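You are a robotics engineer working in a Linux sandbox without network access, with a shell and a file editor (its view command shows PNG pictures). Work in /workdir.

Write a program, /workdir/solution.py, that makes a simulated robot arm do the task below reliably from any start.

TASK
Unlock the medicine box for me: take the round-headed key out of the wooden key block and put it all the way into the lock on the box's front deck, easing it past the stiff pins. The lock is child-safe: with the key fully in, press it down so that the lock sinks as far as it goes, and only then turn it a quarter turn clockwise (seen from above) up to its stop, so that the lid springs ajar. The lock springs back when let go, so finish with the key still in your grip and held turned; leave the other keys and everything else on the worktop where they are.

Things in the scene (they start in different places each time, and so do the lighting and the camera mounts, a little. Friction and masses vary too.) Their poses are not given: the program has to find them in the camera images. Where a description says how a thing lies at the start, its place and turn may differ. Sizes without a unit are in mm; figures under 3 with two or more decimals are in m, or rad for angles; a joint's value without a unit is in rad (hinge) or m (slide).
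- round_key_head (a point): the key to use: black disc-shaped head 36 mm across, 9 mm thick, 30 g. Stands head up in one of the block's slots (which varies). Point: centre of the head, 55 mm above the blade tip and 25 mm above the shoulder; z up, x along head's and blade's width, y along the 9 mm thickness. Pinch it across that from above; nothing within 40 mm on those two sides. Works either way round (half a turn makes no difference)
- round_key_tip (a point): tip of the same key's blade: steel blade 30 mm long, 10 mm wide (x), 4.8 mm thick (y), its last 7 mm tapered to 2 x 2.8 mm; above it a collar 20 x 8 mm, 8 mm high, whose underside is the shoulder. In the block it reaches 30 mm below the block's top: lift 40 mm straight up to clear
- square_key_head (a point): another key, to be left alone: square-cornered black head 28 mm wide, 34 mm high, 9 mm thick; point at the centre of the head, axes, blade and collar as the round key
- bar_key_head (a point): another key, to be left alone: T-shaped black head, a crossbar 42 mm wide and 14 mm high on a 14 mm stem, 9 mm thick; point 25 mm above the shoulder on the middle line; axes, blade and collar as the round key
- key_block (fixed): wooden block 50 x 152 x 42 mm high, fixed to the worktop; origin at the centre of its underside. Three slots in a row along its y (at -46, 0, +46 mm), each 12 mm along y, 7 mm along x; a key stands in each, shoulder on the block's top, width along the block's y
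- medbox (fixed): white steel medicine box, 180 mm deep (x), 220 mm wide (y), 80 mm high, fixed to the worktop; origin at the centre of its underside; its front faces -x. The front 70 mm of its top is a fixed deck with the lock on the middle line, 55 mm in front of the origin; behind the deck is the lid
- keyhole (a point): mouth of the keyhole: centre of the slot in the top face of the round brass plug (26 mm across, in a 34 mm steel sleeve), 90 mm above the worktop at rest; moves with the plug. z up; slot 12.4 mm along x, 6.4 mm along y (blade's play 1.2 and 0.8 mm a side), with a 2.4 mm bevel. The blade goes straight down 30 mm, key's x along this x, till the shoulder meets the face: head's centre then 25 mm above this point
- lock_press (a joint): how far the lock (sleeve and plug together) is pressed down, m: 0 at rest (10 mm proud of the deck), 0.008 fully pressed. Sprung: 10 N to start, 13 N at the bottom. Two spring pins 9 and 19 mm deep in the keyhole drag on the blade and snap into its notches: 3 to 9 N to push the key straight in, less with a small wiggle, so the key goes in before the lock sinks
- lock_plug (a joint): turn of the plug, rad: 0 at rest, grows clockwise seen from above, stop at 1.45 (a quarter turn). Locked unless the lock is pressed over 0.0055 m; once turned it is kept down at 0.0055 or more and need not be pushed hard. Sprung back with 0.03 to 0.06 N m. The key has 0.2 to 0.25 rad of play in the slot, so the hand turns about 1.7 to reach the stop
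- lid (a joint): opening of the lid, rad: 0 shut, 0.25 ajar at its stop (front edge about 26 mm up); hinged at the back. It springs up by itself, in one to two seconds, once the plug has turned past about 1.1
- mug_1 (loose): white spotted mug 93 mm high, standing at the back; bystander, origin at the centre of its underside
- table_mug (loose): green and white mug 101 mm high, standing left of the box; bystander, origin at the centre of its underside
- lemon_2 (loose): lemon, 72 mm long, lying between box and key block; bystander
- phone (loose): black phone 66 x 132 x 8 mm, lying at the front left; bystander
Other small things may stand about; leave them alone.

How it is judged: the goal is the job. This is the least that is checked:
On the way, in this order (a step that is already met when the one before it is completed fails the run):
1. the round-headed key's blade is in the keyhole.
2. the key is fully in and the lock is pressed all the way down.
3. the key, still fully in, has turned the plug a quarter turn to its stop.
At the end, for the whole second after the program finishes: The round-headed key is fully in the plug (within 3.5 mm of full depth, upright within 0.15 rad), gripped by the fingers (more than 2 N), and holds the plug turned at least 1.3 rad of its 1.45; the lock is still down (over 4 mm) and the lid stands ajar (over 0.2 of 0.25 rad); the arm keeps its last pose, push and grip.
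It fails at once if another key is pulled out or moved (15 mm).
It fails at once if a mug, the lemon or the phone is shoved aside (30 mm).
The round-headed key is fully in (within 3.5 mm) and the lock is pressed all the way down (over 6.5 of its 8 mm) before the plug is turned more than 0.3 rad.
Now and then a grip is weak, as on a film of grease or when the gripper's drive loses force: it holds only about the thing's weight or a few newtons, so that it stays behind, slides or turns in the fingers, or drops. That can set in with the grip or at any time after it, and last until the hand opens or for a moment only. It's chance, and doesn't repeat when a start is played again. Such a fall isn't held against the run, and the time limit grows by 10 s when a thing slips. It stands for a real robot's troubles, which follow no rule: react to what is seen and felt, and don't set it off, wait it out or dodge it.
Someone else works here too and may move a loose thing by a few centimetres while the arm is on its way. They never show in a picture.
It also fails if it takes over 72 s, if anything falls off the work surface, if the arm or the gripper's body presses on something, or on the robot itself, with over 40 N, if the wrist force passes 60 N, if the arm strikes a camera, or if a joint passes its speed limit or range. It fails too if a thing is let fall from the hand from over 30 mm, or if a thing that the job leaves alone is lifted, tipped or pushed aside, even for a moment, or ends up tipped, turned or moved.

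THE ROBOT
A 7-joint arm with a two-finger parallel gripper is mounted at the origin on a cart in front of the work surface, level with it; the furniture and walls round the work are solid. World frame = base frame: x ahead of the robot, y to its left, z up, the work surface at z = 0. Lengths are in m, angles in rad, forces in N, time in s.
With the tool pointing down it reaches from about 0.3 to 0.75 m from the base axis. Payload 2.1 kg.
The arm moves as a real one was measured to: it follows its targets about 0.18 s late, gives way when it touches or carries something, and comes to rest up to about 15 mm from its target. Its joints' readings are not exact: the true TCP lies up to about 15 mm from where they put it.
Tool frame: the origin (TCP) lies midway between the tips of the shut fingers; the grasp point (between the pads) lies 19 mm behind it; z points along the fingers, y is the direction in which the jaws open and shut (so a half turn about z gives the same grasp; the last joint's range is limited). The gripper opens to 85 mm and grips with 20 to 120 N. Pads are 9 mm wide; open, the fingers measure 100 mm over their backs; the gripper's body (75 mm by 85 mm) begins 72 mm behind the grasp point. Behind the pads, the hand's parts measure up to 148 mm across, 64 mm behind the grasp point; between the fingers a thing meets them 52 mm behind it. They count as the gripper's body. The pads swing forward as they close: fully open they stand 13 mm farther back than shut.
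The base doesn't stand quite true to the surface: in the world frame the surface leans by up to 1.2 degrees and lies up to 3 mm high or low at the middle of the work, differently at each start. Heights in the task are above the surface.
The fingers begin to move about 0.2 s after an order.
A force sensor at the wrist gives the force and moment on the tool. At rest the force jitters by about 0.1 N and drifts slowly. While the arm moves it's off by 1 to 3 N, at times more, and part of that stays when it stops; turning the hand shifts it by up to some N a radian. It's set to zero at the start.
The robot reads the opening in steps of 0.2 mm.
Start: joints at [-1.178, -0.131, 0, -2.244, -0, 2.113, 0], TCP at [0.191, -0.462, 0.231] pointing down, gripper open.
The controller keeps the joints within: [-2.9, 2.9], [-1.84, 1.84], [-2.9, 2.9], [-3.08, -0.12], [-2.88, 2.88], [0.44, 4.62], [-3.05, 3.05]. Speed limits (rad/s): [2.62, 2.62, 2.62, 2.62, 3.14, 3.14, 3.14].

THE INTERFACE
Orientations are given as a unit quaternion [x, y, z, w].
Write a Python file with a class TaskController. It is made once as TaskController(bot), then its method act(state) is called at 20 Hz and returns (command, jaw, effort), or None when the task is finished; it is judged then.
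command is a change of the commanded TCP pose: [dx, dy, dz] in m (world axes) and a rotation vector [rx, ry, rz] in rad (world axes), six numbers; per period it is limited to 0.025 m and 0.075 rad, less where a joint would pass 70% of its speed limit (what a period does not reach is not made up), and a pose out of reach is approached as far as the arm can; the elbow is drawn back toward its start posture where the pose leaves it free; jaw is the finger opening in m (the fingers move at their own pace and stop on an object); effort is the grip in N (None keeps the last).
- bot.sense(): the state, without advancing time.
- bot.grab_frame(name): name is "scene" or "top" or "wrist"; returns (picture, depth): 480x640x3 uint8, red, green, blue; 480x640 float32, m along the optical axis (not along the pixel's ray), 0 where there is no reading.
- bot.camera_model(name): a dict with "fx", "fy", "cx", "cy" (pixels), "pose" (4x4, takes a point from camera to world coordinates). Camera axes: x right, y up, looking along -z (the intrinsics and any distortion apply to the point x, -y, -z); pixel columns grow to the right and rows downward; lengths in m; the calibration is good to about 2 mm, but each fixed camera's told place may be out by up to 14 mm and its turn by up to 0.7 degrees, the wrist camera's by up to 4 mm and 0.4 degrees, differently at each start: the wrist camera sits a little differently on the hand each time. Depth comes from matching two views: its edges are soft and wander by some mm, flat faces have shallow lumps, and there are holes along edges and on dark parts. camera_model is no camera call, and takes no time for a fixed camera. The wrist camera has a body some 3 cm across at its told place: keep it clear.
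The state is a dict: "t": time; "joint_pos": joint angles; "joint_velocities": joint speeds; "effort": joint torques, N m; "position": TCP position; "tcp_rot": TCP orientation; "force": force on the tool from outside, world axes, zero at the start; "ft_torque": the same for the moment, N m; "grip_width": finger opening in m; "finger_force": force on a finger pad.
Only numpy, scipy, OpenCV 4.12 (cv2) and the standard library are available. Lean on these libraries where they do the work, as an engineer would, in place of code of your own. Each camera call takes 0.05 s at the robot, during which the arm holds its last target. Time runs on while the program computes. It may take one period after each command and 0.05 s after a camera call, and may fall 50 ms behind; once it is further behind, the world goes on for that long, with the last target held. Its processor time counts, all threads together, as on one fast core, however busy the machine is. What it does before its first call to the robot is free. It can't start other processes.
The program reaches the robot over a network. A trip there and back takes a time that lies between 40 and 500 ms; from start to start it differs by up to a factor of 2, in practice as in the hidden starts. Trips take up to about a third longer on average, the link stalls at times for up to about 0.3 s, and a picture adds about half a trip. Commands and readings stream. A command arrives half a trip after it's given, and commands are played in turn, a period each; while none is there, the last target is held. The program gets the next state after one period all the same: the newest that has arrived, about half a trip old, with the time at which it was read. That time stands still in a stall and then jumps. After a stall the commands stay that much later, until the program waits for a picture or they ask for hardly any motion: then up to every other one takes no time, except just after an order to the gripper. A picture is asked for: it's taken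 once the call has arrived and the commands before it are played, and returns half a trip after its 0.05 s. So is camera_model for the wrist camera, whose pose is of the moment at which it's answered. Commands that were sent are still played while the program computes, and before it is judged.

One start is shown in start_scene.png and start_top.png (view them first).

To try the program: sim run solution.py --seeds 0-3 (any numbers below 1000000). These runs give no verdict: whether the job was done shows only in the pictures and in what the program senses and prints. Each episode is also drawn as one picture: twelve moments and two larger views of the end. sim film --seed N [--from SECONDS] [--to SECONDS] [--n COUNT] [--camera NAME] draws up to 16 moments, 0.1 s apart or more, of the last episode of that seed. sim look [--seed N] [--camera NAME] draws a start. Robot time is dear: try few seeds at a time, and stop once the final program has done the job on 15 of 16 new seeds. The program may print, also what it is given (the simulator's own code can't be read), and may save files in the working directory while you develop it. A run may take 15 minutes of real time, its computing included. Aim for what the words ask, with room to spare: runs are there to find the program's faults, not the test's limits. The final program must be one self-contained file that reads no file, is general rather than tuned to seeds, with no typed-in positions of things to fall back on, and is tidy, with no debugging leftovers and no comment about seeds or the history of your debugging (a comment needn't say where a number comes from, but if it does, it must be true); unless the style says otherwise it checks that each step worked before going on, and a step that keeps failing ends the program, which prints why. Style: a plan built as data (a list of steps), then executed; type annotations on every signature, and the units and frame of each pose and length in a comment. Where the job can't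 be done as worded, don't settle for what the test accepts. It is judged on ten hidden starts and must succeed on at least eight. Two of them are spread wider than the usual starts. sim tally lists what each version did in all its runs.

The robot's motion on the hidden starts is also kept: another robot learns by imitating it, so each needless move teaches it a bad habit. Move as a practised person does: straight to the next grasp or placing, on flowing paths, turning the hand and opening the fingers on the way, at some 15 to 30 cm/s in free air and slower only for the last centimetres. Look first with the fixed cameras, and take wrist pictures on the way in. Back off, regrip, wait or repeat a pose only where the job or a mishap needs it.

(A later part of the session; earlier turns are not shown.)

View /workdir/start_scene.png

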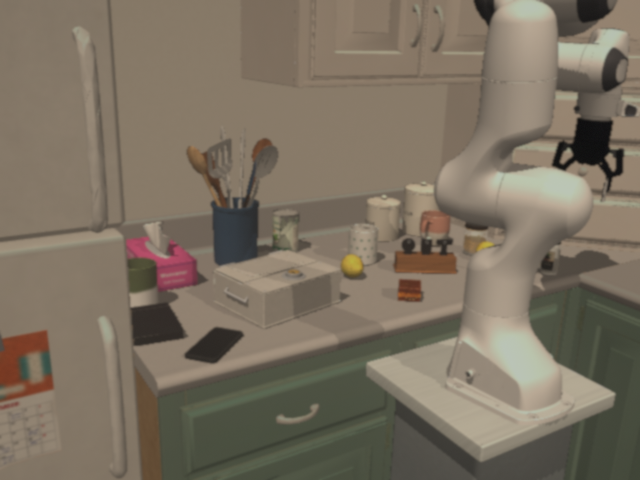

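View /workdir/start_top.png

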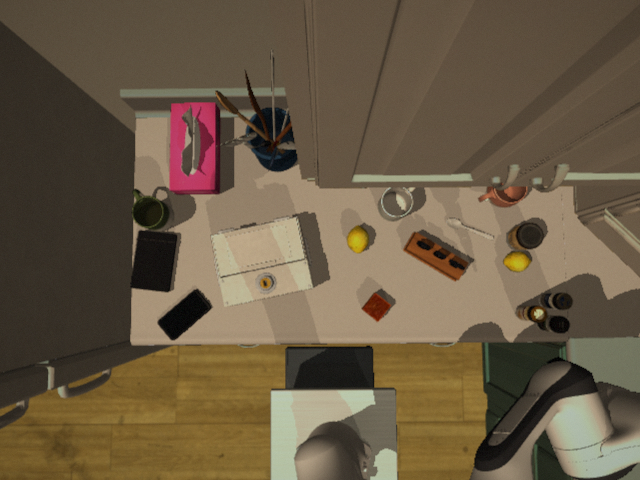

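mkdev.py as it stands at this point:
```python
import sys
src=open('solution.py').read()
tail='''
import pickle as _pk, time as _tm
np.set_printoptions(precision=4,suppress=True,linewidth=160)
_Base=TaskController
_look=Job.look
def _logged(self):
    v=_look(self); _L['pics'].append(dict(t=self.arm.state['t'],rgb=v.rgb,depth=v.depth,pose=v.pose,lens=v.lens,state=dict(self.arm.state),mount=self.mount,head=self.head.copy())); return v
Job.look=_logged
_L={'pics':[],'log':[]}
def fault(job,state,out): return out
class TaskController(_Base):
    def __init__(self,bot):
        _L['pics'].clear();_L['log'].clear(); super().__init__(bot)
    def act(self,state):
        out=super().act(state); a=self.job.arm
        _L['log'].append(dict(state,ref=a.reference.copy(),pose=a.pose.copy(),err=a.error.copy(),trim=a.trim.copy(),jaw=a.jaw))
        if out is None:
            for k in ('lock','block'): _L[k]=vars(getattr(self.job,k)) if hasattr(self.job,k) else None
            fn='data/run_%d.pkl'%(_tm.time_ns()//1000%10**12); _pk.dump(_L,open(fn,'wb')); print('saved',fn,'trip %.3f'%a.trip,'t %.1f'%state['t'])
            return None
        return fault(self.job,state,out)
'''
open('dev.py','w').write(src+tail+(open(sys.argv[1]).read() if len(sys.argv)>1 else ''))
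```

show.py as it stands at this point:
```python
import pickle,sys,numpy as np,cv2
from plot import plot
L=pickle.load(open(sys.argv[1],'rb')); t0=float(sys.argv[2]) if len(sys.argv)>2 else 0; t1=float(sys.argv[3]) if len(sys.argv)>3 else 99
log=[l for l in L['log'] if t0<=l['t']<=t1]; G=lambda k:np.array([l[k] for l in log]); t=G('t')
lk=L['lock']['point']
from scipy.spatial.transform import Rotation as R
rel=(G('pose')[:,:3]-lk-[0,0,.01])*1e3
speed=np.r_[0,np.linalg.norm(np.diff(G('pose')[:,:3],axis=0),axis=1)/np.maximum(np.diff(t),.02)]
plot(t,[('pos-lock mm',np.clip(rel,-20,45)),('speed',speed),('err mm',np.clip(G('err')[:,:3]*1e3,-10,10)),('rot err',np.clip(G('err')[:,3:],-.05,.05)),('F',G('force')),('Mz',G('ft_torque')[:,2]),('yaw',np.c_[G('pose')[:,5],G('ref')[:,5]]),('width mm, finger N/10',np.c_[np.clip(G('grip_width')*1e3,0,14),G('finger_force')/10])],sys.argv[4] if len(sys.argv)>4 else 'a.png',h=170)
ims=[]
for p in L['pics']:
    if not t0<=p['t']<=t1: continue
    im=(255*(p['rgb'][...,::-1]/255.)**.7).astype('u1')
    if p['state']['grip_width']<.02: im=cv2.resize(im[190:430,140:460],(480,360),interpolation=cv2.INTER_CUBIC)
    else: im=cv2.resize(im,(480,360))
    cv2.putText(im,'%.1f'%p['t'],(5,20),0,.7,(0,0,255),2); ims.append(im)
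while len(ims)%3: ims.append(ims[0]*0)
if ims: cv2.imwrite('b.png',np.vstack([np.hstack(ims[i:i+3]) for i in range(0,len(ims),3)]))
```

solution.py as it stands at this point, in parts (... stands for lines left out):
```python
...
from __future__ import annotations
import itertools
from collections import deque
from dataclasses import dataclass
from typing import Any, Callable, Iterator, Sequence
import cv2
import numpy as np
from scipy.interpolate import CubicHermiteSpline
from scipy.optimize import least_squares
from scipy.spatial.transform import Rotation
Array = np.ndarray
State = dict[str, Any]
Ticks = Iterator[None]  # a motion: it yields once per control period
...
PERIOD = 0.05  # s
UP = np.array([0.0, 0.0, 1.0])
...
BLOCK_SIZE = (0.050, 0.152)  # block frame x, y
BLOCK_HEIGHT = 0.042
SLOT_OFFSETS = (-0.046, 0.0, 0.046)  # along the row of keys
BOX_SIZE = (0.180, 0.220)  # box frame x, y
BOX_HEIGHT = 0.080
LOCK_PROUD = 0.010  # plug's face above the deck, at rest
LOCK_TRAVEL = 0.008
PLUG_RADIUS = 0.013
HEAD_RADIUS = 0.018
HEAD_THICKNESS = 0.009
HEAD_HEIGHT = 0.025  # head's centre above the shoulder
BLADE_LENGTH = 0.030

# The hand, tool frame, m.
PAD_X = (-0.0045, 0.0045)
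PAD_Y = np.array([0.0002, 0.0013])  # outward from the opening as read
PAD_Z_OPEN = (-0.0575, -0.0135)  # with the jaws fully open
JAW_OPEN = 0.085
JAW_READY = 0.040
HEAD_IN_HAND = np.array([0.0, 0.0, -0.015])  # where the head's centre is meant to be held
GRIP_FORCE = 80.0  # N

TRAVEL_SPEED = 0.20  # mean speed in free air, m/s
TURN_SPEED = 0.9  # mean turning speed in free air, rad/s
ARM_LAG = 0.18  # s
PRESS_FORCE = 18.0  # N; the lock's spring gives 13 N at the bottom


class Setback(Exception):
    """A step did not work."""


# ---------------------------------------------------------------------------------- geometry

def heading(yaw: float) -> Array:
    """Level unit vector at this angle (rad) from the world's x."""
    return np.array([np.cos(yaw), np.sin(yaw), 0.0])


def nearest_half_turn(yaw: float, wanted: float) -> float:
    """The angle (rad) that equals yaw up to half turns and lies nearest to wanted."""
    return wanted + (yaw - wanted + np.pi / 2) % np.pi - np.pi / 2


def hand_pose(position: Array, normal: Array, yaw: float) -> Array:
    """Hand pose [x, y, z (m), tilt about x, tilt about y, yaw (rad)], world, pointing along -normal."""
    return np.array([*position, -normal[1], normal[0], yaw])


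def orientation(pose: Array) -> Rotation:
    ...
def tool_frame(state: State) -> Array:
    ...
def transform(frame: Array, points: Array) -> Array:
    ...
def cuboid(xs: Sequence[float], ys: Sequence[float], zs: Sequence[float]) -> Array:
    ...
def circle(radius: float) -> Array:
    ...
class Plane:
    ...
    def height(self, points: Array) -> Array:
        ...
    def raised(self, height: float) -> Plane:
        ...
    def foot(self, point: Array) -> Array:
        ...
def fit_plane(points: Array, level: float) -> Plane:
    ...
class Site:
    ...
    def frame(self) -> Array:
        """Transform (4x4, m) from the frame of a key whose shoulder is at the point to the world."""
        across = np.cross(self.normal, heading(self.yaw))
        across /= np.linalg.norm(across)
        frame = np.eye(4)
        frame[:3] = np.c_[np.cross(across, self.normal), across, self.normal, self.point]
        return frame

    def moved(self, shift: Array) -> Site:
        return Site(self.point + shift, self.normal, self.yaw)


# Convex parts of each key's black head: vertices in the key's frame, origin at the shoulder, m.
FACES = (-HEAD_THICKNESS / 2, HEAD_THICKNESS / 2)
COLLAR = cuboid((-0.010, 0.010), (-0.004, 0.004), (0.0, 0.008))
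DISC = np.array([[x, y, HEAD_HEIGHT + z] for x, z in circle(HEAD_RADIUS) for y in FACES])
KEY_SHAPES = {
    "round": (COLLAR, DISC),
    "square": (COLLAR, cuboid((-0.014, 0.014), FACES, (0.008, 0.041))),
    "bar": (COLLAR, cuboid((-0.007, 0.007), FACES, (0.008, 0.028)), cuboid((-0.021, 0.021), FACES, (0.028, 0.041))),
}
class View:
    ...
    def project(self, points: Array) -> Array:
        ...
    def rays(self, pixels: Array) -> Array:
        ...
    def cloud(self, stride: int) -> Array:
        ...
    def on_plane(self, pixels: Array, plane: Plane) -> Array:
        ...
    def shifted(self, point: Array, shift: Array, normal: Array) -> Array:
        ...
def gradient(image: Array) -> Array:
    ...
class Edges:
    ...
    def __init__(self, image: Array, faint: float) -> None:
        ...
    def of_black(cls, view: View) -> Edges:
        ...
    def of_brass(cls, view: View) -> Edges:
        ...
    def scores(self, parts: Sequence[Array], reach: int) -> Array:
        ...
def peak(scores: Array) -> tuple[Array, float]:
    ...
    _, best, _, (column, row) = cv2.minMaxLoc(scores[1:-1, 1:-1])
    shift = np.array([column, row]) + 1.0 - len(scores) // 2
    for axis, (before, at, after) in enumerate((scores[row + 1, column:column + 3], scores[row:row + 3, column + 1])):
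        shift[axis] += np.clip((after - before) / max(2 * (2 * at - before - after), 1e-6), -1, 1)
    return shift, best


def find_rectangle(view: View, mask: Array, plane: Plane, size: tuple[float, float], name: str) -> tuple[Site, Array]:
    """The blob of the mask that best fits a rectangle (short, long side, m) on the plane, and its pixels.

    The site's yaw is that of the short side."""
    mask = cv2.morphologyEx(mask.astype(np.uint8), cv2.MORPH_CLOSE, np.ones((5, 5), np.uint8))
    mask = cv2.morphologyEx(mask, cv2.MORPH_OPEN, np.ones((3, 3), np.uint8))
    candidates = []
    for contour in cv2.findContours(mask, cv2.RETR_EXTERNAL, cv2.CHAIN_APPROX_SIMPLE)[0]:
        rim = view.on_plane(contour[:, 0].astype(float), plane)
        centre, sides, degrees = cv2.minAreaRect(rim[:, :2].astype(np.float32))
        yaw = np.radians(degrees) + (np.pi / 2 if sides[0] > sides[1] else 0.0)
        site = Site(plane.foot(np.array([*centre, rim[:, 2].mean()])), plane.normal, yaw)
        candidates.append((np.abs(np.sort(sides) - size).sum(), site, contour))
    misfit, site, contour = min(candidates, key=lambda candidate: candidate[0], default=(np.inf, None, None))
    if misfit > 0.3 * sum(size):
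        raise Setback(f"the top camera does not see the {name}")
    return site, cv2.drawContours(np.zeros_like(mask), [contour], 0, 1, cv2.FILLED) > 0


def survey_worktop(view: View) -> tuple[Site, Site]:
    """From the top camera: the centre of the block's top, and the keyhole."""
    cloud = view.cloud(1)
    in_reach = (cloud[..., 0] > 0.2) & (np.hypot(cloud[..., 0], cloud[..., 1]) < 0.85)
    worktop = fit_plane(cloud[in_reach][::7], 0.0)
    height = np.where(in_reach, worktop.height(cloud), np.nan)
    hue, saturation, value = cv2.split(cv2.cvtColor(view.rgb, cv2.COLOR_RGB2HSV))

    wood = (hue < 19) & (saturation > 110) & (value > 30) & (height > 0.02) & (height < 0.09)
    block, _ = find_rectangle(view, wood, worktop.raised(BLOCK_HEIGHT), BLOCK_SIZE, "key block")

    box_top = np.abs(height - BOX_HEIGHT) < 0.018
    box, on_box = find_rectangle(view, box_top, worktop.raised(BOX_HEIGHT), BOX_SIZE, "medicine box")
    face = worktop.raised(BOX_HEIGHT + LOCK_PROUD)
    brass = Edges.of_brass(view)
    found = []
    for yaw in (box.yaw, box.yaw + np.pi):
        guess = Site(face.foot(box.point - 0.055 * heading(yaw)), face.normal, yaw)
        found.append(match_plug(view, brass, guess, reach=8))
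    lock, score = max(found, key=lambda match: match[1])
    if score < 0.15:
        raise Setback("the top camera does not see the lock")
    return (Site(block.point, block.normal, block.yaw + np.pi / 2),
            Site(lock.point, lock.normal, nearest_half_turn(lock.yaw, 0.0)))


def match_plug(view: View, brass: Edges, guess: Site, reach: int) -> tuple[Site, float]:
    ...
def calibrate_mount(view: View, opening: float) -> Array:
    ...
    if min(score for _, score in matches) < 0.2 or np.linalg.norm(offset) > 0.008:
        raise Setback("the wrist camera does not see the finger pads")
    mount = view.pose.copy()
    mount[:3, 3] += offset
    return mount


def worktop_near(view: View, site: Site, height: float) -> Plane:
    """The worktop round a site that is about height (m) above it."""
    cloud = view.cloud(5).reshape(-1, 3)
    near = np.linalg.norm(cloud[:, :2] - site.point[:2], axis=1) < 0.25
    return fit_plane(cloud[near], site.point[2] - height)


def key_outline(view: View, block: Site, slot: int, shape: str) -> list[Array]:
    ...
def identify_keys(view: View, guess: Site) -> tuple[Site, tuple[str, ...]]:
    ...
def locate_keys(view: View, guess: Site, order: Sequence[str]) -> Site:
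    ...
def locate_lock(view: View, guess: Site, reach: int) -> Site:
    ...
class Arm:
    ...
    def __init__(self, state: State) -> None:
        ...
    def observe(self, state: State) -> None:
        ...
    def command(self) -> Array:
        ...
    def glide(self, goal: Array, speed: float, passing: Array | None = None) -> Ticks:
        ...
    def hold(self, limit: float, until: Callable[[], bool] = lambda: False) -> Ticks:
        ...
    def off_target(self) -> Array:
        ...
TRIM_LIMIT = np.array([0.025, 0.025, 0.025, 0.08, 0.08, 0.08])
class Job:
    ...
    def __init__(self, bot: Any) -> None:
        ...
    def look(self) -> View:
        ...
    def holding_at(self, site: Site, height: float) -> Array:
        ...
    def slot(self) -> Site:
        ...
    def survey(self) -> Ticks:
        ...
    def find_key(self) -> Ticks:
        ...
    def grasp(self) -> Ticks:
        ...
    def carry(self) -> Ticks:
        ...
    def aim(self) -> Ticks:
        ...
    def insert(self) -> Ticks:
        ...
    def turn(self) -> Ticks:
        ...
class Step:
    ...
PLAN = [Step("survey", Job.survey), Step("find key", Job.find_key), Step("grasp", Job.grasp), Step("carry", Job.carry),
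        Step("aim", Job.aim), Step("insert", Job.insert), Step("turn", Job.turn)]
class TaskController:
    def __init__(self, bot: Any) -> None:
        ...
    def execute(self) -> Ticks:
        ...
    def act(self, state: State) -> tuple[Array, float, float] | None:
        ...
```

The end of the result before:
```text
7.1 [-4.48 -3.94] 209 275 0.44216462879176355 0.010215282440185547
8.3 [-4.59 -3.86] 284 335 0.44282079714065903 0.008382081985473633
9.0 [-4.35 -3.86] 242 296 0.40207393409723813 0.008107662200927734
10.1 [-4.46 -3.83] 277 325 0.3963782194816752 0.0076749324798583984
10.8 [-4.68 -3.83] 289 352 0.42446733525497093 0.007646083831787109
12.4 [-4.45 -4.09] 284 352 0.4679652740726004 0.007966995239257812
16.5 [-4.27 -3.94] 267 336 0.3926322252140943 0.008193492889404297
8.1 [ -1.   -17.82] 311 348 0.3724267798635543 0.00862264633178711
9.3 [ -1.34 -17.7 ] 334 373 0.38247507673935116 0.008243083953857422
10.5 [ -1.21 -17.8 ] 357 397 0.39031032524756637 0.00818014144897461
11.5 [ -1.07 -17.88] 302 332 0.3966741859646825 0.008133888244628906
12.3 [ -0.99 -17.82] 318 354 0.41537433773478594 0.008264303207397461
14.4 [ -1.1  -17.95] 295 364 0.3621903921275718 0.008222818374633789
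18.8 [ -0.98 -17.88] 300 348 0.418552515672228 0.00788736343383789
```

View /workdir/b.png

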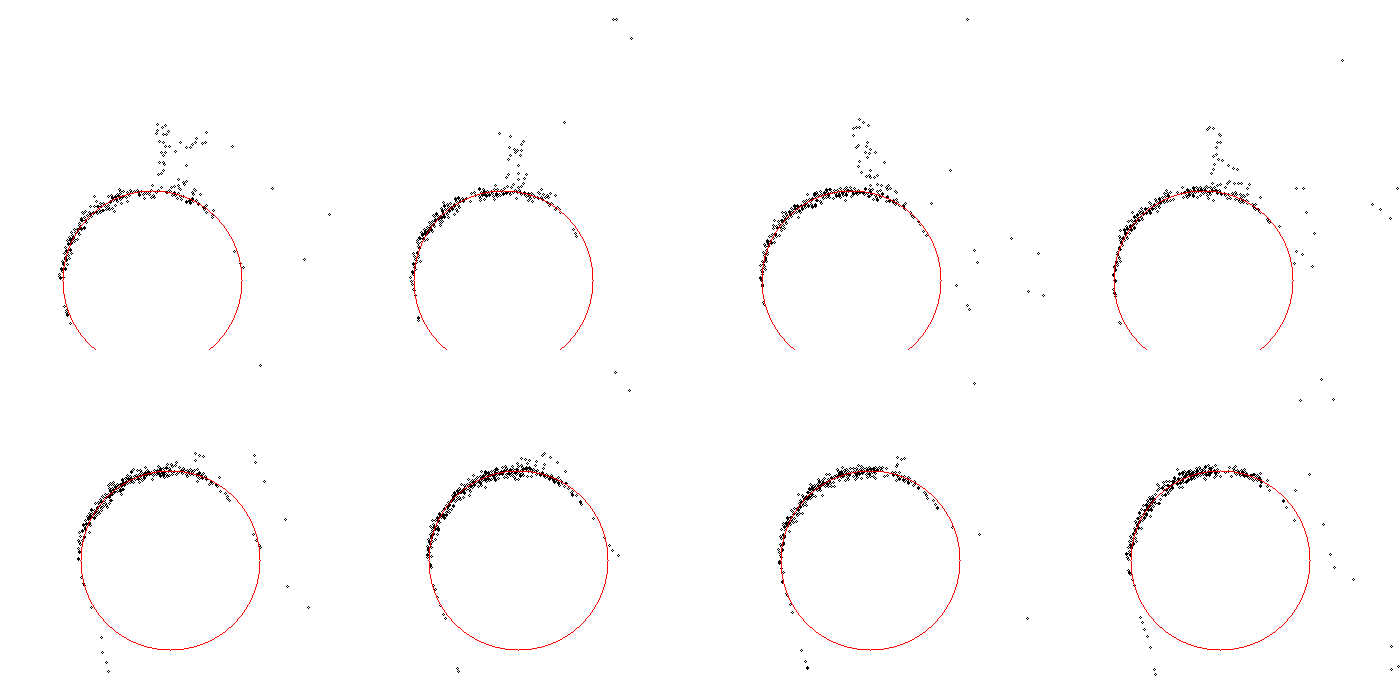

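```bash
cd /workdir; python3 - <<'E'
s=open('solution.py').read()
head=s[:s.index("def worktop_near")]
head=head.replace('''ARM_LAG = 0.18  # s
PRESS_FORCE = 18.0  # N; the lock's spring gives 13 N at the bottom
''','''CONTACT_SPEED = 0.03  # m/s
ARM_STIFFNESS = 750.0  # N/m
ARM_FREQUENCY, ARM_DAMPING = 8.0, 0.6  # rad/s and damping ratio of the arm's response to its target
TRIM_LIMIT = np.array([0.025, 0.025, 0.025, 0.08, 0.08, 0.08])  # m and rad, as a hand pose
PRESS_FORCE = 18.0  # N; the lock's spring gives 13 N at the bottom
HAND_TURN = 1.7  # rad from rest to the plug's stop, with the key's play
''').replace("JAW_READY = 0.040","JAW_READY = 0.030").replace("PLUG_RADIUS = 0.013","PLUG_RADIUS = 0.013\nHINGE_BEHIND_LOCK = 0.145")
head=head.replace('''class Setback(Exception):
    """A step did not work."""
''','''class Setback(Exception):
    """A step did not work."""


class WeakGrip(Setback):
    """The key is between the fingers but not firmly held."""


class KeyLost(Setback):
    """The key is no longer between the fingers."""


class Blocked(Setback):
    """The key met something it should not have."""
''').replace("box, on_box = find_rectangle","box = find_rectangle").replace("block, _ = find_rectangle","block = find_rectangle")
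head=head.replace("name: str) -> tuple[Site, Array]:","name: str) -> Site:").replace("on the plane, and its pixels.","on the plane.")
head=head.replace("candidates.append((np.abs(np.sort(sides) - size).sum(), site, contour))","candidates.append((np.abs(np.sort(sides) - size).sum(), site))")
head=head.replace("misfit, site, contour = min(candidates, key=lambda candidate: candidate[0], default=(np.inf, None, None))","misfit, site = min(candidates, key=lambda candidate: candidate[0], default=(np.inf, None))")
head=head.replace("return site, cv2.drawContours(np.zeros_like(mask), [contour], 0, 1, cv2.FILLED) > 0","return site")
tail='''def levelled(view: View, site: Site, height: float) -> Site:
    """The site, set height (m) above the worktop in view and square to it."""
    cloud = view.cloud(5).reshape(-1, 3)
    near = np.linalg.norm(cloud[:, :2] - site.point[:2], axis=1) < 0.25
    plane = fit_plane(cloud[near], site.point[2] - height).raised(height)
    return Site(plane.foot(site.point), plane.normal, site.yaw)


def face_height(view: View, site: Site, expected: float, length: float, flanks: tuple[float, float]) -> float:
    """Height (m) above the site of a flat face that lies near the expected height.

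    It is measured up to length (m) along the site's x and between the flanks (m) on either side."""
    x, y, z = site.local(view.cloud(4)).T
    on_face = (np.abs(x) < length) & (np.abs(y) > flanks[0]) & (np.abs(y) < flanks[1]) & (np.abs(z - expected) < 0.008)
    if on_face.sum() < 30:
        raise Setback("the wrist camera does not see the face round the key's hole")
    return float(np.median(z[on_face]))


def deck_height(view: View, lock: Site) -> float:
    """Height (m) of the box's deck above the keyhole: negative."""
    return face_height(view, lock, -LOCK_PROUD, 0.025, (0.032, 0.09))


def key_outline(view: View, block: Site, slot: int, shape: str) -> list[Array]:
    """Pixels of the convex parts of a key that stands in a slot."""
    return [view.project(transform(block.frame(), part + [SLOT_OFFSETS[slot], 0, 0])) for part in KEY_SHAPES[shape]]


def follow_heads(view: View, block: Site, shift: Array) -> Site:
    """The block, moved so that its keys' heads shift by so many pixels."""
    heads = block.point + HEAD_HEIGHT * block.normal
    return block.moved(view.shifted(heads, shift, block.normal) - heads)


def identify_keys(view: View, guess: Site) -> tuple[Site, tuple[str, ...]]:
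    """From a slanting wrist view: the centre of the block's top, and the shape of the key in each slot."""
    block = levelled(view, guess, BLOCK_HEIGHT)
    black = Edges.of_black(view)
    leeway = np.ones((7, 7), np.uint8)  # each key may be a few pixels off its place in the row
    for reach in (70, 10):
        maps = {(slot, shape): black.scores(key_outline(view, block, slot, shape), reach)
                for slot in range(3) for shape in KEY_SHAPES}
        totals = {order: sum(cv2.dilate(maps[key], leeway) for key in enumerate(order)) / 3
                  for order in itertools.permutations(KEY_SHAPES)}
        order = max(totals, key=lambda candidate: totals[candidate].max())
        shift, score = peak(cv2.GaussianBlur(totals[order], leeway.shape, 0))
        block = follow_heads(view, block, shift)
    print("keys", order, round(score, 2), np.round(sorted(t.max() for t in totals.values())[-3:], 2))  #DBG
    if score < 0.3:
        raise Setback("the wrist camera does not see the keys")
    first, last = (view.shifted(transform(block.frame(), np.array([SLOT_OFFSETS[slot], 0.0, HEAD_HEIGHT])),
                                peak(maps[slot, order[slot]])[0], block.normal) for slot in (0, 2))
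    row = last - first
    return Site(block.point, block.normal, nearest_half_turn(np.arctan2(row[1], row[0]), block.yaw)), order


def locate_block(view: View, guess: Site, order: Sequence[str]) -> Site:
    """From a close wrist view: the centre of the block's top, by the outline of its row of keys."""
    block = levelled(view, guess, BLOCK_HEIGHT)
    black = Edges.of_black(view)
    for reach in (50, 4):
        outline = [part for slot, shape in enumerate(order) for part in key_outline(view, block, slot, shape)]
        shift, score = peak(black.scores(outline, reach))
        block = follow_heads(view, block, shift)
        if score < 0.2:
            raise Setback("the wrist camera has lost the keys")
        block = block.moved(face_height(view, block, 0.0, 0.07, (0.011, 0.021)) * block.normal)
    print("row", round(score, 2), (block.point - guess.point) * 1e3)  #DBG
    return block


def locate_lock(view: View, guess: Site) -> Site:
    """From a wrist view: the keyhole at rest."""
    lock = levelled(view, guess, BOX_HEIGHT + LOCK_PROUD)
    brass = Edges.of_brass(view)
    lock, _ = match_plug(view, brass, lock, reach=80)
    lock, score = match_plug(view, brass, lock.moved((deck_height(view, lock) + LOCK_PROUD) * lock.normal), reach=5)
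    print("lock", round(score, 2), (lock.point - guess.point) * 1e3)  #DBG
    if score < 0.2:
        raise Setback("the wrist camera does not see the lock")
    return lock


def locate_head(view: View, guess: Site, aside: float) -> Array | None:
    """Centre (world, m) of the round key's head, by the depth of its rim, or None if it is not near the guess.

    The guess is for the head's centre; the head is sought up to aside (m) from the guess's plane."""
    cloud = guess.local(view.cloud(2))
    eye = guess.local(view.pose[:3, 3])[0, ::2]
    away = -eye / np.linalg.norm(eye)
    cloud = cloud[(np.abs(cloud[:, 1]) < aside) & (np.abs(cloud[:, 0]) < 0.04) & (np.abs(cloud[:, 2] - 0.01) < 0.045)]
    points = cloud[:, ::2]

    def on_rim(centres: Array, some: Array, tolerance: float) -> Array:
        offsets = centres[..., None, :] - some
        return (np.abs(np.linalg.norm(offsets, axis=-1) - HEAD_RADIUS) < tolerance) & (offsets @ away > 0.008)

    if len(points) < 40:
        return None
    grid = np.mgrid[-0.018:0.0181:0.002, -0.024:0.0361:0.002].reshape(2, -1).T
    centre = grid[on_rim(grid, points[::len(points) // 150 + 1], 0.0013).sum(axis=1).argmax()]
    for tolerance in (0.003, 0.002):
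        rim = on_rim(centre, points, tolerance)
        if rim.sum() < 30:
            return None
        centre = least_squares(lambda trial: np.linalg.norm(points[rim] - trial, axis=1) - HEAD_RADIUS, centre,
                               loss="soft_l1", f_scale=0.0005).x
    across = (points[on_rim(centre, points, 0.001)] - centre) @ [away[1], -away[0]]
    filled = np.count_nonzero(np.histogram(across, bins=10, range=(-0.015, 0.015))[0] >= 2)
    print("   rim", centre * 1e3, rim.sum(), filled, round(np.median(cloud[rim, 1]) * 1e3, 1))  #DBG
    if filled < 7:
        return None
    return transform(guess.frame(), np.array([centre[0], np.median(cloud[rim, 1]), centre[1]]))


def lid_angle(view: View, lock: Site) -> float:
    """Opening of the lid (rad)."""
    x, y, z = lock.local(view.cloud(4)).T
    z = z + LOCK_PROUD
    on_lid = (x > 0.05) & (x < 0.09) & (np.abs(y) < 0.09) & (z > -0.008) & (z < 0.035)
    return float(np.median(np.arctan2(z[on_lid], HINGE_BEHIND_LOCK - x[on_lid]))) if on_lid.sum() > 30 else 0.0


# ------------------------------------------------------------------------------------ motion

class Arm:
    """Makes the soft, sticky arm follow a reference hand pose (see hand_pose), and works the gripper.

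    A model of the arm's lag is fed with the targets sent. What the arm falls short of that model is
    friction or sag, and is added to the next targets as a trim."""

    def __init__(self, state: State) -> None:
        tool_x = tool_frame(state)[:3, 0]
        self.state = state
        self.reference = hand_pose(state["position"], UP, np.arctan2(tool_x[1], tool_x[0]))
        self.velocity = np.zeros(6)  # of the reference, m/s and rad/s
        self.pose = self.reference.copy()  # as read
        self.trim = np.zeros(6)  # m and rad
        self.trimmed = np.ones(6)  # 1 for the coordinates that are held by position feedback
        self.jaw = JAW_OPEN  # m
        self.trip = 0.1  # network round trip, s
        self.elapsed = 0.0  # s between the last two states
        self.tare = np.zeros(3)  # force reading with nothing touched, world, N
        self._target = self.reference.copy()
        self._under_way: deque[tuple[float, Array]] = deque()
        self._played = self.reference.copy()
        self._model = self.reference.copy()
        self._model_velocity = np.zeros(6)
        self._forces: deque[Array] = deque([state["force"]], maxlen=8)

    def observe(self, state: State) -> None:
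        """Take in a new state and update the trim."""
        start, self.elapsed, self.state = self.state["t"], state["t"] - self.state["t"], state
        self._forces.append(state["force"])
        tool = tool_frame(state)
        turned = (np.arctan2(tool[1, 0], tool[0, 0]) - self.pose[5] + np.pi) % (2 * np.pi) - np.pi
        self.pose = hand_pose(state["position"], -tool[:3, 2], self.pose[5] + turned)
        moments, step = np.linspace(start, state["t"], int(self.elapsed / 0.01) + 2, retstep=True)
        for moment in moments[1:]:
            while self._under_way and self._under_way[0][0] <= moment:
                self._played = self._under_way.popleft()[1]
            pull = ARM_FREQUENCY * (self._played - self._model) - 2 * ARM_DAMPING * self._model_velocity
            self._model_velocity += step * ARM_FREQUENCY * pull
            self._model += step * self._model_velocity
        trust = self.trimmed / (1 + (self._model_velocity / [0.04, 0.04, 0.08, 1.0, 1.0, 0.2]) ** 2)
        trust /= 1 + (np.linalg.norm(self._model_velocity[:3]) / 0.15) ** 2
        self.trim += trust * min(self.elapsed / 0.12, 0.6) * (self._model - self.pose - self.trim)
        self.trim = np.clip(self.trim, -TRIM_LIMIT, TRIM_LIMIT)

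    def command(self) -> Array:
        """This period's change of the commanded pose: m and a rotation vector (rad), world."""
        change = self.reference + self.trim - self._target
        for part, limit in ((slice(0, 3), 0.022), (slice(3, 6), 0.072)):
            change[part] *= min(1.0, limit / max(np.linalg.norm(change[part]), 1e-9))
        turn = orientation(self._target + change) * orientation(self._target).inv()
        self._target = self._target + change
        self._under_way.append((self.state["t"] + self.trip + PERIOD, self._target))
        return np.r_[change[:3], turn.as_rotvec()]

    def force(self) -> Array:
        """Contact force on the tool, world, N."""
        return self.state["force"] - self.tare

    def zero_force(self) -> None:
        self.tare = np.median(self._forces, axis=0)

    def off_target(self) -> Array:
        """How far (m) the TCP is from the reference, along the tool's axes."""
        return np.abs(orientation(self.reference).inv().apply(self.reference[:3] - self.pose[:3]))

    def glide(self, goal: Array, speed: float, passing: Array | None = None) -> Ticks:
        """Move smoothly to a hand pose at a mean speed (m/s); stop, or pass it at a velocity (world, m/s)."""
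        change = goal - self.reference
        duration = max(np.linalg.norm(change[:3]) / speed, np.linalg.norm(change[3:]) / TURN_SPEED, 0.3)
        periods = int(np.ceil(duration / PERIOD))
        final = np.zeros(6) if passing is None else np.r_[passing, 0.0, 0.0, 0.0]
        path = CubicHermiteSpline([0.0, periods * PERIOD], [self.reference, goal], [self.velocity, final])
        for time in PERIOD * np.arange(1, periods + 1):
            self.reference, self.velocity = path(time), path(time, 1)
            yield

    def hold(self, limit: float, until: Callable[[], bool] = lambda: False) -> Ticks:
        """Stay until the condition is met, at most limit (s)."""
        self.velocity = np.zeros(6)
        for _ in range(round(limit / PERIOD)):
            if until():
                return
            yield

    def bear(self, load: float, down: Array, give_way: bool = True) -> None:
        """For one period, push along down (world) toward a load (N), giving way to sideways forces."""
        self.velocity = np.zeros(6)
        self.trimmed[:3] = [not give_way, not give_way, 0.0]
        if self.elapsed == 0.0:
            return
        gain = 0.55 / (self.trip + 0.2) / ARM_STIFFNESS  # m/s per N
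        force = self.force()
        self.reference[:3] += PERIOD * down * np.clip(gain * (load + force @ down), -CONTACT_SPEED, CONTACT_SPEED)
        if give_way:
            self.reference[:2] += PERIOD * gain * (force[:2] - np.clip(force[:2], -1.0, 1.0))

    def let_up(self) -> None:
        """Return to position control where the hand is; what the target leads by becomes trim."""
        self.trim[:3] = self._target[:3] - self.pose[:3]
        self.reference[:3] = self.pose[:3]
        self.velocity = np.zeros(6)
        self.trimmed = np.ones(6)


# -------------------------------------------------------------------------------------- task

class Job:
    """What is known about the scene, and the steps of the task."""

    block: Site  # centre of the block's top
    lock: Site  # keyhole at rest
    order: tuple[str, ...]  # shape of the key in each slot
    lens: dict[str, Any]  # of the wrist camera
    mount: Array  # wrist camera to tool, 4x4, m

    def __init__(self, bot: Any) -> None:
        self.bot = bot
        self.arm = Arm(bot.sense())
        self.head = HEAD_IN_HAND.copy()  # centre of the held key's head, tool frame, m

    def look(self) -> View:
        """Take a wrist picture, with the hand's pose interpolated to the moment of the exposure."""
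        arm = self.arm
        arm.observe(self.bot.sense())
        before = arm.pose
        rgb, depth = self.bot.grab_frame("wrist")
        arm.observe(self.bot.sense())
        age = min(1.0, (0.05 + arm.trip / 2) / max(arm.elapsed, 1e-3))  # as a share of the time between the states
        pose = arm.pose + age * (before - arm.pose)
        tool = tool_frame({"position": pose[:3], "tcp_rot": orientation(pose).as_quat()})
        return View(rgb, depth, self.lens, tool @ self.mount)

    def measure_hold(self, view: View) -> float:
        """Update where the key's head lies in the hand; returns how far (m) it has moved there."""
        tool = view.pose @ np.linalg.inv(self.mount)
        guess = Site(transform(tool, HEAD_IN_HAND), -tool[:3, 2], np.arctan2(tool[1, 0], tool[0, 0]))
        seen = locate_head(view, guess, aside=0.0025)
        if seen is None:
            raise KeyLost("the key's head is not seen between the fingers")
        before, self.head = self.head, transform(np.linalg.inv(tool), seen) * [1, 0, 1]
        print("   hold", self.head * 1e3)  #DBG
        return float(np.linalg.norm(self.head - before))

    def holding_at(self, site: Site, height: float) -> Array:
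        """Hand pose that holds the key with its shoulder height (m) above the site."""
        pose = hand_pose(site.point + (height + HEAD_HEIGHT) * site.normal, site.normal, site.yaw)
        pose[:3] -= orientation(pose).apply(self.head)
        return pose

    def shoulder_height(self) -> float:
        """Height (m) of the held key's shoulder above the keyhole at rest."""
        return float((self.arm.pose - self.holding_at(self.lock, 0.0))[:3] @ self.lock.normal)

    def slot(self) -> Site:
        """Mouth of the round key's slot."""
        return self.block.moved(SLOT_OFFSETS[self.order.index("round")] * self.block.frame()[:3, 0])

    def check_key_there(self) -> None:
        if self.arm.state["grip_width"] < 0.001:
            raise KeyLost("the fingers have shut on nothing")

    def carrying(self, motion: Ticks) -> Ticks:
        """The motion, broken off if the key is lost."""
        for _ in motion:
            self.check_key_there()
            yield

    def survey(self) -> Ticks:
        """Find block and lock with the top camera and correct the wrist camera's mount."""
        top = self.bot.camera_model("top")
        overhead = View(*self.bot.grab_frame("top"), top, top["pose"])
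        first = self.bot.sense()["t"]
        rgb, depth = self.bot.grab_frame("wrist")
        second = self.bot.sense()["t"]
        self.lens = self.bot.camera_model("wrist")
        state = self.bot.sense()
        self.arm.trip = float(np.clip(min((second - first - 0.05) / 1.5, state["t"] - second), 0.04, 0.5))
        told_mount = np.linalg.inv(tool_frame(state)) @ self.lens["pose"]
        self.mount = calibrate_mount(View(rgb, depth, self.lens, told_mount), state["grip_width"])
        block, self.lock = survey_worktop(overhead)
        self.block = Site(block.point, block.normal, nearest_half_turn(block.yaw, self.arm.pose[5]))
        yield

    def find_key(self) -> Ticks:
        """Come in from the side of the row of keys, where their shapes show, and pick out the round one."""
        along, across, normal = self.block.frame()[:3, :3].T
        inward = across * np.sign(across @ (self.block.point - self.arm.reference[:3]))
        viewpoint = self.holding_at(self.block.moved(0.02 * along - 0.09 * inward), 0.12)
        yield from self.arm.glide(viewpoint, TRAVEL_SPEED, passing=0.13 * inward - 0.04 * normal)
        block, self.order = identify_keys(self.look(), self.block)
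        self.lock = self.lock.moved(block.point - self.block.point)
        self.block = block

    def grasp(self) -> Ticks:
        """Come down astride the round key and pinch its head."""
        arm = self.arm
        arm.jaw = JAW_READY
        self.head = HEAD_IN_HAND.copy()
        yield from arm.glide(self.holding_at(self.slot(), 0.065), 0.15, passing=-0.08 * self.block.normal)
        yield from arm.glide(self.holding_at(self.slot(), 0.045), 0.06, passing=-0.04 * self.block.normal)
        view = self.look()
        self.block = locate_block(view, self.block, self.order)
        if locate_head(view, self.slot().moved(HEAD_HEIGHT * self.block.normal), aside=0.003) is None:
            raise KeyLost("the round key is not in its slot")
        yield from arm.glide(self.holding_at(self.slot(), 0.0), 0.06)
        yield from self.pinch(self.slot().point + HEAD_HEIGHT * self.block.normal)

    def pinch(self, head: Array) -> Ticks:
        """Shut the fingers on the head, whose centre is given (world, m), once the hand has arrived."""
        arm = self.arm
        yield from arm.hold(1.5, lambda: (arm.off_target() < [0.002, 0.002, 0.004]).all())
        arm.jaw = 0.0
        yield from arm.hold(1.2, lambda: arm.state["finger_force"] > 0.5 * GRIP_FORCE)
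        self.check_key_there()
        if arm.state["finger_force"] < 0.5 * GRIP_FORCE:
            raise WeakGrip("the fingers do not squeeze the key")
        self.head = transform(np.linalg.inv(tool_frame(arm.state)), head) * [1, 0, 1]
        print("   pinch", transform(np.linalg.inv(tool_frame(arm.state)), head) * 1e3)  #DBG

    def draw(self) -> Ticks:
        """Draw the key straight out of its slot."""
        normal = self.block.normal
        yield from self.carrying(self.arm.glide(self.holding_at(self.slot(), 0.07), 0.09, passing=0.16 * normal))

    def carry(self) -> Ticks:
        """Carry the key toward the lock, turning it on the way, and find the keyhole."""
        onward = (self.lock.point - self.block.point) * [1, 1, 0]
        onward /= np.linalg.norm(onward)
        viewpoint = self.holding_at(self.lock.moved(-0.03 * onward), BLADE_LENGTH + 0.05)
        yield from self.carrying(self.arm.glide(viewpoint, TRAVEL_SPEED, passing=0.08 * onward - 0.04 * UP))
        view = self.look()
        self.lock = locate_lock(view, self.lock)
        self.measure_hold(view)

    def aim(self) -> Ticks:
        """Bring the key's tip down to the keyhole."""
        arm, down = self.arm, -self.lock.normal
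        yield from self.carrying(arm.glide(self.holding_at(self.lock, BLADE_LENGTH + 0.025), 0.08, 0.04 * down))
        yield from self.carrying(arm.glide(self.holding_at(self.lock, BLADE_LENGTH + 0.011), 0.03, 0.02 * down))
        view = self.look()
        self.lock = locate_lock(view, self.lock)
        self.measure_hold(view)
        yield from self.carrying(arm.glide(self.holding_at(self.lock, BLADE_LENGTH + 0.003), 0.025))
        yield from self.carrying(arm.hold(2.0, lambda: (arm.off_target()[:2] < [0.0025, 0.0015]).all()))
        arm.zero_force()

    def insert(self) -> Ticks:
        """Ease the key past the pins, with a small wiggle where they hold it up."""
        arm, wiggle = self.arm, 0.0
        for _ in range(round(6.0 / PERIOD)):
            self.check_key_there()
            height, load = self.shoulder_height(), arm.force() @ self.lock.normal
            entered = height < BLADE_LENGTH - 0.006
            if height < 0.002:
                arm.reference[5] = self.lock.yaw
                return
            if load > 7.0 and not entered:
                raise Blocked("the key's tip has missed the keyhole")
            if entered and (load > 5.0 or np.sin(wiggle) ** 2 > 0.1):
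                wiggle += np.pi / 5
            arm.reference[5] = self.lock.yaw + 0.06 * np.sin(wiggle)
            arm.bear(PRESS_FORCE, -self.lock.normal, give_way=entered)
            yield
        raise Blocked("the key does not go past the pins")

    def press(self) -> Ticks:
        """Press the lock down as far as it goes, and see that the key has gone down with it."""
        arm = self.arm
        for _ in range(round(4.0 / PERIOD)):
            load = arm.force() @ self.lock.normal
            if load > PRESS_FORCE - 2.0:
                break
            if self.shoulder_height() < -LOCK_TRAVEL - 0.004:
                raise WeakGrip("the fingers slide down the key")
            arm.bear(PRESS_FORCE + 3.0, -self.lock.normal)
            yield
        view = self.look()
        if self.measure_hold(view) > 0.004:
            raise WeakGrip("the key has slid in the fingers")
        if self.key_depth(view) < LOCK_TRAVEL - 0.0014:
            raise Blocked("key and lock are not all the way down")

    def key_depth(self, view: View) -> float:
        """How far (m) the held key's shoulder is below the keyhole's place at rest, judged by the deck in view."""
        head = self.lock.local(transform(view.pose @ np.linalg.inv(self.mount), self.head))[0]
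        depth = deck_height(view, self.lock) + LOCK_PROUD + HEAD_HEIGHT - head[2]
        print("   depth", round(depth * 1e3, 1), round(self.shoulder_height() * 1e3, 1), head[:2] * 1e3, self.arm.force())  #DBG
        return depth

    def keep_pressing(self) -> None:
        """For one period, keep the lock down."""
        if self.arm.state["finger_force"] < 0.3 * GRIP_FORCE:
            raise WeakGrip("the fingers have lost their force")
        self.arm.bear(PRESS_FORCE, -self.lock.normal)

    def turn(self) -> Ticks:
        """Turn the key clockwise about its own axis until the stop is felt."""
        arm, speed = self.arm, 0.0
        arm.trimmed[5] = 0.0
        running: list[float] = []  # moments (N m) met shortly before the stop
        while (sent := self.lock.yaw - arm.reference[5]) < HAND_TURN + 0.45:
            self.keep_pressing()
            turned, moment = self.lock.yaw - arm.pose[5], arm.state["ft_torque"][2]
            if 0.9 < turned < HAND_TURN - 0.25:
                running.append(moment)
            elif running and turned > HAND_TURN - 0.15 and moment > np.median(running) + 0.08:
                print("   stop", round(turned, 2), round(np.median(running), 3), round(moment, 3))  #DBG
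                return
            if moment > 0.5:
                raise Blocked("the plug does not turn")
            speed = min(speed + 0.2, 1.2, 0.25 + 3.0 * max(HAND_TURN - sent, 0.0))
            if arm.elapsed > 0.0:
                self.spin(-speed * PERIOD)
            yield
        raise WeakGrip("the plug's stop is not felt")

    def spin(self, angle: float) -> None:
        """Turn the reference about the key's axis (rad, anticlockwise from above)."""
        reference = self.arm.reference
        reference[:3] += orientation(reference).apply(self.head)
        reference[5] += angle
        reference[:3] -= orientation(reference).apply(self.head)

    def confirm(self) -> Ticks:
        """Hold the key turned until the lid is seen ajar."""
        for _ in range(6):
            for _ in range(round(0.4 / PERIOD)):
                self.keep_pressing()
                yield
            view = self.look()
            self.measure_hold(view)
            self.keep_pressing()
            if self.key_depth(view) < 0.0045:
                raise Blocked("the key has come up")
            print("   lid", round(lid_angle(view, self.lock), 3), self.arm.state["ft_torque"], round(self.lock.yaw - self.arm.pose[5], 2))  #DBG
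            if lid_angle(view, self.lock) > 0.22:
                return
        raise Blocked("the lid stays shut")


@dataclass(frozen=True)
class Step:
    name: str
    run: Callable[[Job], Ticks]


PLAN = [Step("survey", Job.survey), Step("find key", Job.find_key), Step("grasp", Job.grasp), Step("draw", Job.draw), Step("carry", Job.carry),
        Step("aim", Job.aim), Step("insert", Job.insert), Step("press", Job.press), Step("turn", Job.turn), Step("confirm", Job.confirm)]


class TaskController:
    def __init__(self, bot: Any) -> None:
        self.job = Job(bot)
        self.ticks = self.execute()

    def execute(self) -> Ticks:
        for step in PLAN:
            try:
                print(step.name, self.job.arm.state["t"])  #DBG
                yield from step.run(self.job)
            except Setback as setback:
                print("SETBACK", setback)
                return

    def act(self, state: State) -> tuple[Array, float, float] | None:
        arm = self.job.arm
        arm.observe(state)
        for _ in self.ticks:
            return arm.command(), arm.jaw, GRIP_FORCE
        return None
'''
head=head.replace('''    def moved(self, shift''','''    def local(self, points: Array) -> Array:
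        """World points (m) as rows in that frame."""
        return transform(np.linalg.inv(self.frame()), points.reshape(-1, 3))

    def moved(self, shift''')
open('solution.py','w').write(head+tail)
s=open('mkdev.py').read()
s=s.replace("err=a.error.copy()","err=a._model-a.pose-a.trim").replace("            fn='data","""            ff=np.array([[l['t'],l['finger_force'],l['grip_width']*1e3,l['jaw']] for l in _L['log']]); k=np.argmax(ff[:,1]>40); w=ff[k:][(ff[k:,1]<50)&(ff[k:,3]==0)]
            if len(w): print('WEAK',w[0],w[-1],len(w))
            fn='data""")
open('mkdev.py','w').write(s)
s=open('show.py').read()
s=s.replace("np.diff(G('pose')[:,:3],axis=0)","np.diff(G('position'),axis=0)")
open('show.py','w').write(s)
E
python3 mkdev.py; sim run dev.py --seeds 2-5
```

```text
seed 2: ran (18.73 s, 0.06 s of it while the program computed)
  peaks (forces smoothed over 0.04 s; joint_speed as a share of its limit): {'wrist_N': 23.36, 'joint_speed': 0.38}
  printed:
    survey 0.0
    find key 0.525
    keys ('round', 'bar', 'square') 0.53 [0.44 0.49 0.54]
    grasp 2.225
    row 0.39 [0.1988 2.3351 2.1739]
       rim [0. 0.] 222 9 -0.2
       pinch [  0.3882   0.149  -14.2822]
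    draw 6.225
    carry 7.025
    lock 0.72 [ 1.7662 10.7108 -1.6297]
       rim [-2.0352 -1.7175] 286 10 0.1
       hold [ -2.0352  -0.     -13.2825]
    aim 9.0667
    lock 0.59 [-1.8991  2.9295  0.3669]
       rim [-1.9172 -1.4342] 305 10 0.1
       hold [ -1.9171  -0.     -13.5658]
    insert 11.7333
    press 13.1833
       rim [-2.1611  0.3258] 335 10 -0.1
       hold [ -2.1612   0.     -15.3258]
       depth 8.6 -8.8 [-1.3427  0.9741] [-4.5297 -1.986  17.7744]
    turn 14.325
       stop 1.73 0.082 0.187
    confirm 16.6833
       rim [-2.124   0.2128] 326 10 -0.1
       hold [ -2.124    0.     -15.2128]
       depth 8.4 -8.8 [-0.8972 -0.8774] [-1.2737 -1.3124 17.9216]
       lid 0.247 [-0.4768  0.2821  0.2654] 1.79
    WEAK [ 9.3083 26.6605  7.98    0.    ] [13.0333 17.364   8.436   0.    ] 70
    saved data/run_214580238870.pkl trip 0.083 t 17.1
seed 3: ran (16.95 s, 0.12 s of it while the program computed)
  peaks (forces smoothed over 0.04 s; joint_speed as a share of its limit): {'wrist_N': 23.04, 'joint_speed': 0.38}
  printed:
    survey 0.0
    find key 0.4333
    keys ('square', 'round', 'bar') 0.63 [0.51 0.53 0.63]
    grasp 2.1917
    row 0.32 [-0.3199  2.9797  2.177 ]
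       rim [ 0. -0.] 240 10 -0.1
       pinch [ -0.6105   1.903  -19.3486]
    draw 4.95
    carry 5.7
    lock 0.72 [1.4061 7.9116 2.3424]
       rim [-1.8309  3.3952] 376 10 0.0
       hold [ -1.8309  -0.     -18.3952]
    aim 8.025
    lock 0.57 [-0.5792  2.4924  1.2239]
       rim [-1.8044  3.2941] 388 10 -0.1
       hold [ -1.8045   0.     -18.2941]
    insert 9.5167
    press 10.875
       rim [-1.8615  3.4967] 358 10 -0.1
       hold [ -1.8615   0.     -18.4967]
       depth 8.6 -9.3 [-1.4845  1.0062] [-6.0189 -1.0486 19.7888]
    turn 11.9917
       stop 1.74 0.063 0.17
    confirm 14.2917
       rim [-1.8967  3.5134] 325 10 -0.0
       hold [ -1.8967   0.     -18.5134]
       depth 8.6 -9.3 [-0.963   0.4043] [-0.7875  0.8317 17.7399]
       lid 0.213 [0.2889 0.222  0.2258] 1.8
       rim [-1.7401  3.4776] 339 10 0.1
       hold [ -1.7401  -0.     -18.4776]
       depth 8.7 -9.3 [-1.0145  0.2076] [-0.208   1.0874 17.075 ]
       lid 0.241 [0.3069 0.0995 0.2267] 1.8
    saved data/run_214571664691.pkl trip 0.058 t 15.3
seed 4: ran (17.8 s, 0.11 s of it while the program computed)
  peaks (forces smoothed over 0.04 s; joint_speed as a share of its limit): {'wrist_N': 23.78, 'joint_speed': 0.39}
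  printed:
    survey 0.0
    find key 0.4583
    keys ('round', 'square', 'bar') 0.6 [0.49 0.52 0.6 ]
    grasp 1.675
    row 0.39 [2.5098 1.1231 2.1083]
       rim [-0. -0.] 170 10 -0.0
       pinch [ -0.8033  -0.9944 -11.2929]
    draw 5.7917
    carry 6.6417
    lock 0.71 [ 2.0171  2.6285 -1.5859]
       rim [-2.2519 -4.9528] 209 10 0.6
       hold [ -2.2519  -0.     -10.0472]
    aim 8.8083
    lock 0.59 [-1.6458  5.8008  1.7538]
       rim [-2.1327 -4.8547] 284 10 0.1
       hold [ -2.1327  -0.     -10.1453]
    insert 10.575
    press 11.975
       rim [-3.5468 -3.0365] 263 10 -0.1
       hold [ -3.5468   0.     -11.9635]
       depth 8.6 -9.1 [-0.7018  0.9423] [-4.8865 -0.393  17.4743]
    turn 13.05
       stop 1.74 0.079 0.175
    confirm 15.3
       rim [-3.2771 -2.9341] 287 10 -0.0
       hold [ -3.2771   0.     -12.0659]
       depth 8.1 -8.8 [-1.6796 -1.7067] [-1.2987 -0.4744 18.1313]
       lid 0.216 [-0.2977  0.5859  0.2572] 1.8
       rim [-3.316  -2.9451] 320 10 0.1
       hold [ -3.316   -0.     -12.0549]
       depth 8.2 -8.8 [-1.697 -1.732] [-1.243  -0.3454 18.065 ]
       lid 0.242 [-0.2162  0.5158  0.2608] 1.8
    WEAK [ 6.0333 41.5553  7.524   0.    ] [12.0667 29.8917  7.98    0.    ] 111
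    saved data/run_214577678887.pkl trip 0.072 t 16.3
seed 5: ran (16.24 s, 0.11 s of it while the program computed)
  peaks (forces smoothed over 0.04 s; joint_speed as a share of its limit): {'wrist_N': 22.28, 'joint_speed': 0.38}
  printed:
    survey 0.0
    find key 0.6583
    keys ('square', 'round', 'bar') 0.59 [0.52 0.52 0.6 ]
    grasp 1.7833
    row 0.43 [1.6915 3.6738 0.9987]
       rim [ 0. -0.] 233 10 0.2
       pinch [ -0.8681   0.8391 -19.7862]
    draw 4.775
    carry 5.525
    lock 0.73 [ 2.7028 14.902   0.6495]
       rim [-2.064   3.7527] 326 10 0.1
       hold [ -2.064   -0.     -18.7527]
    aim 7.75
    lock 0.59 [-0.5056  3.0344  0.7377]
       rim [-2.0967  3.7724] 337 10 -0.2
       hold [ -2.0967   0.     -18.7724]
    insert 9.6167
    press 10.9667
       rim [-2.1744  3.8749] 323 10 -0.2
       hold [ -2.1745   0.     -18.8749]
       depth 8.8 -9.4 [-1.8468  0.3891] [-6.4843 -1.5793 18.3123]
    turn 11.9833
       stop 1.77 0.077 0.157
    confirm 14.3333
       rim [-2.0778  3.8708] 308 10 0.2
       hold [ -2.0778  -0.     -18.8708]
       depth 8.6 -9.4 [-0.8181  0.1516] [-0.5931 -1.1007 18.0606]
       lid 0.227 [-0.356   0.1818  0.2559] 1.84
    saved data/run_214570518329.pkl trip 0.067 t 14.7
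seed 2 drawn, picture: /workdir/pics/film_15_2.png
seed 3 drawn, picture: /workdir/pics/film_15_3.png
seed 4 drawn, picture: /workdir/pics/film_15_4.png
seed 5 drawn, picture: /workdir/pics/film_15_5.png
4 run
```

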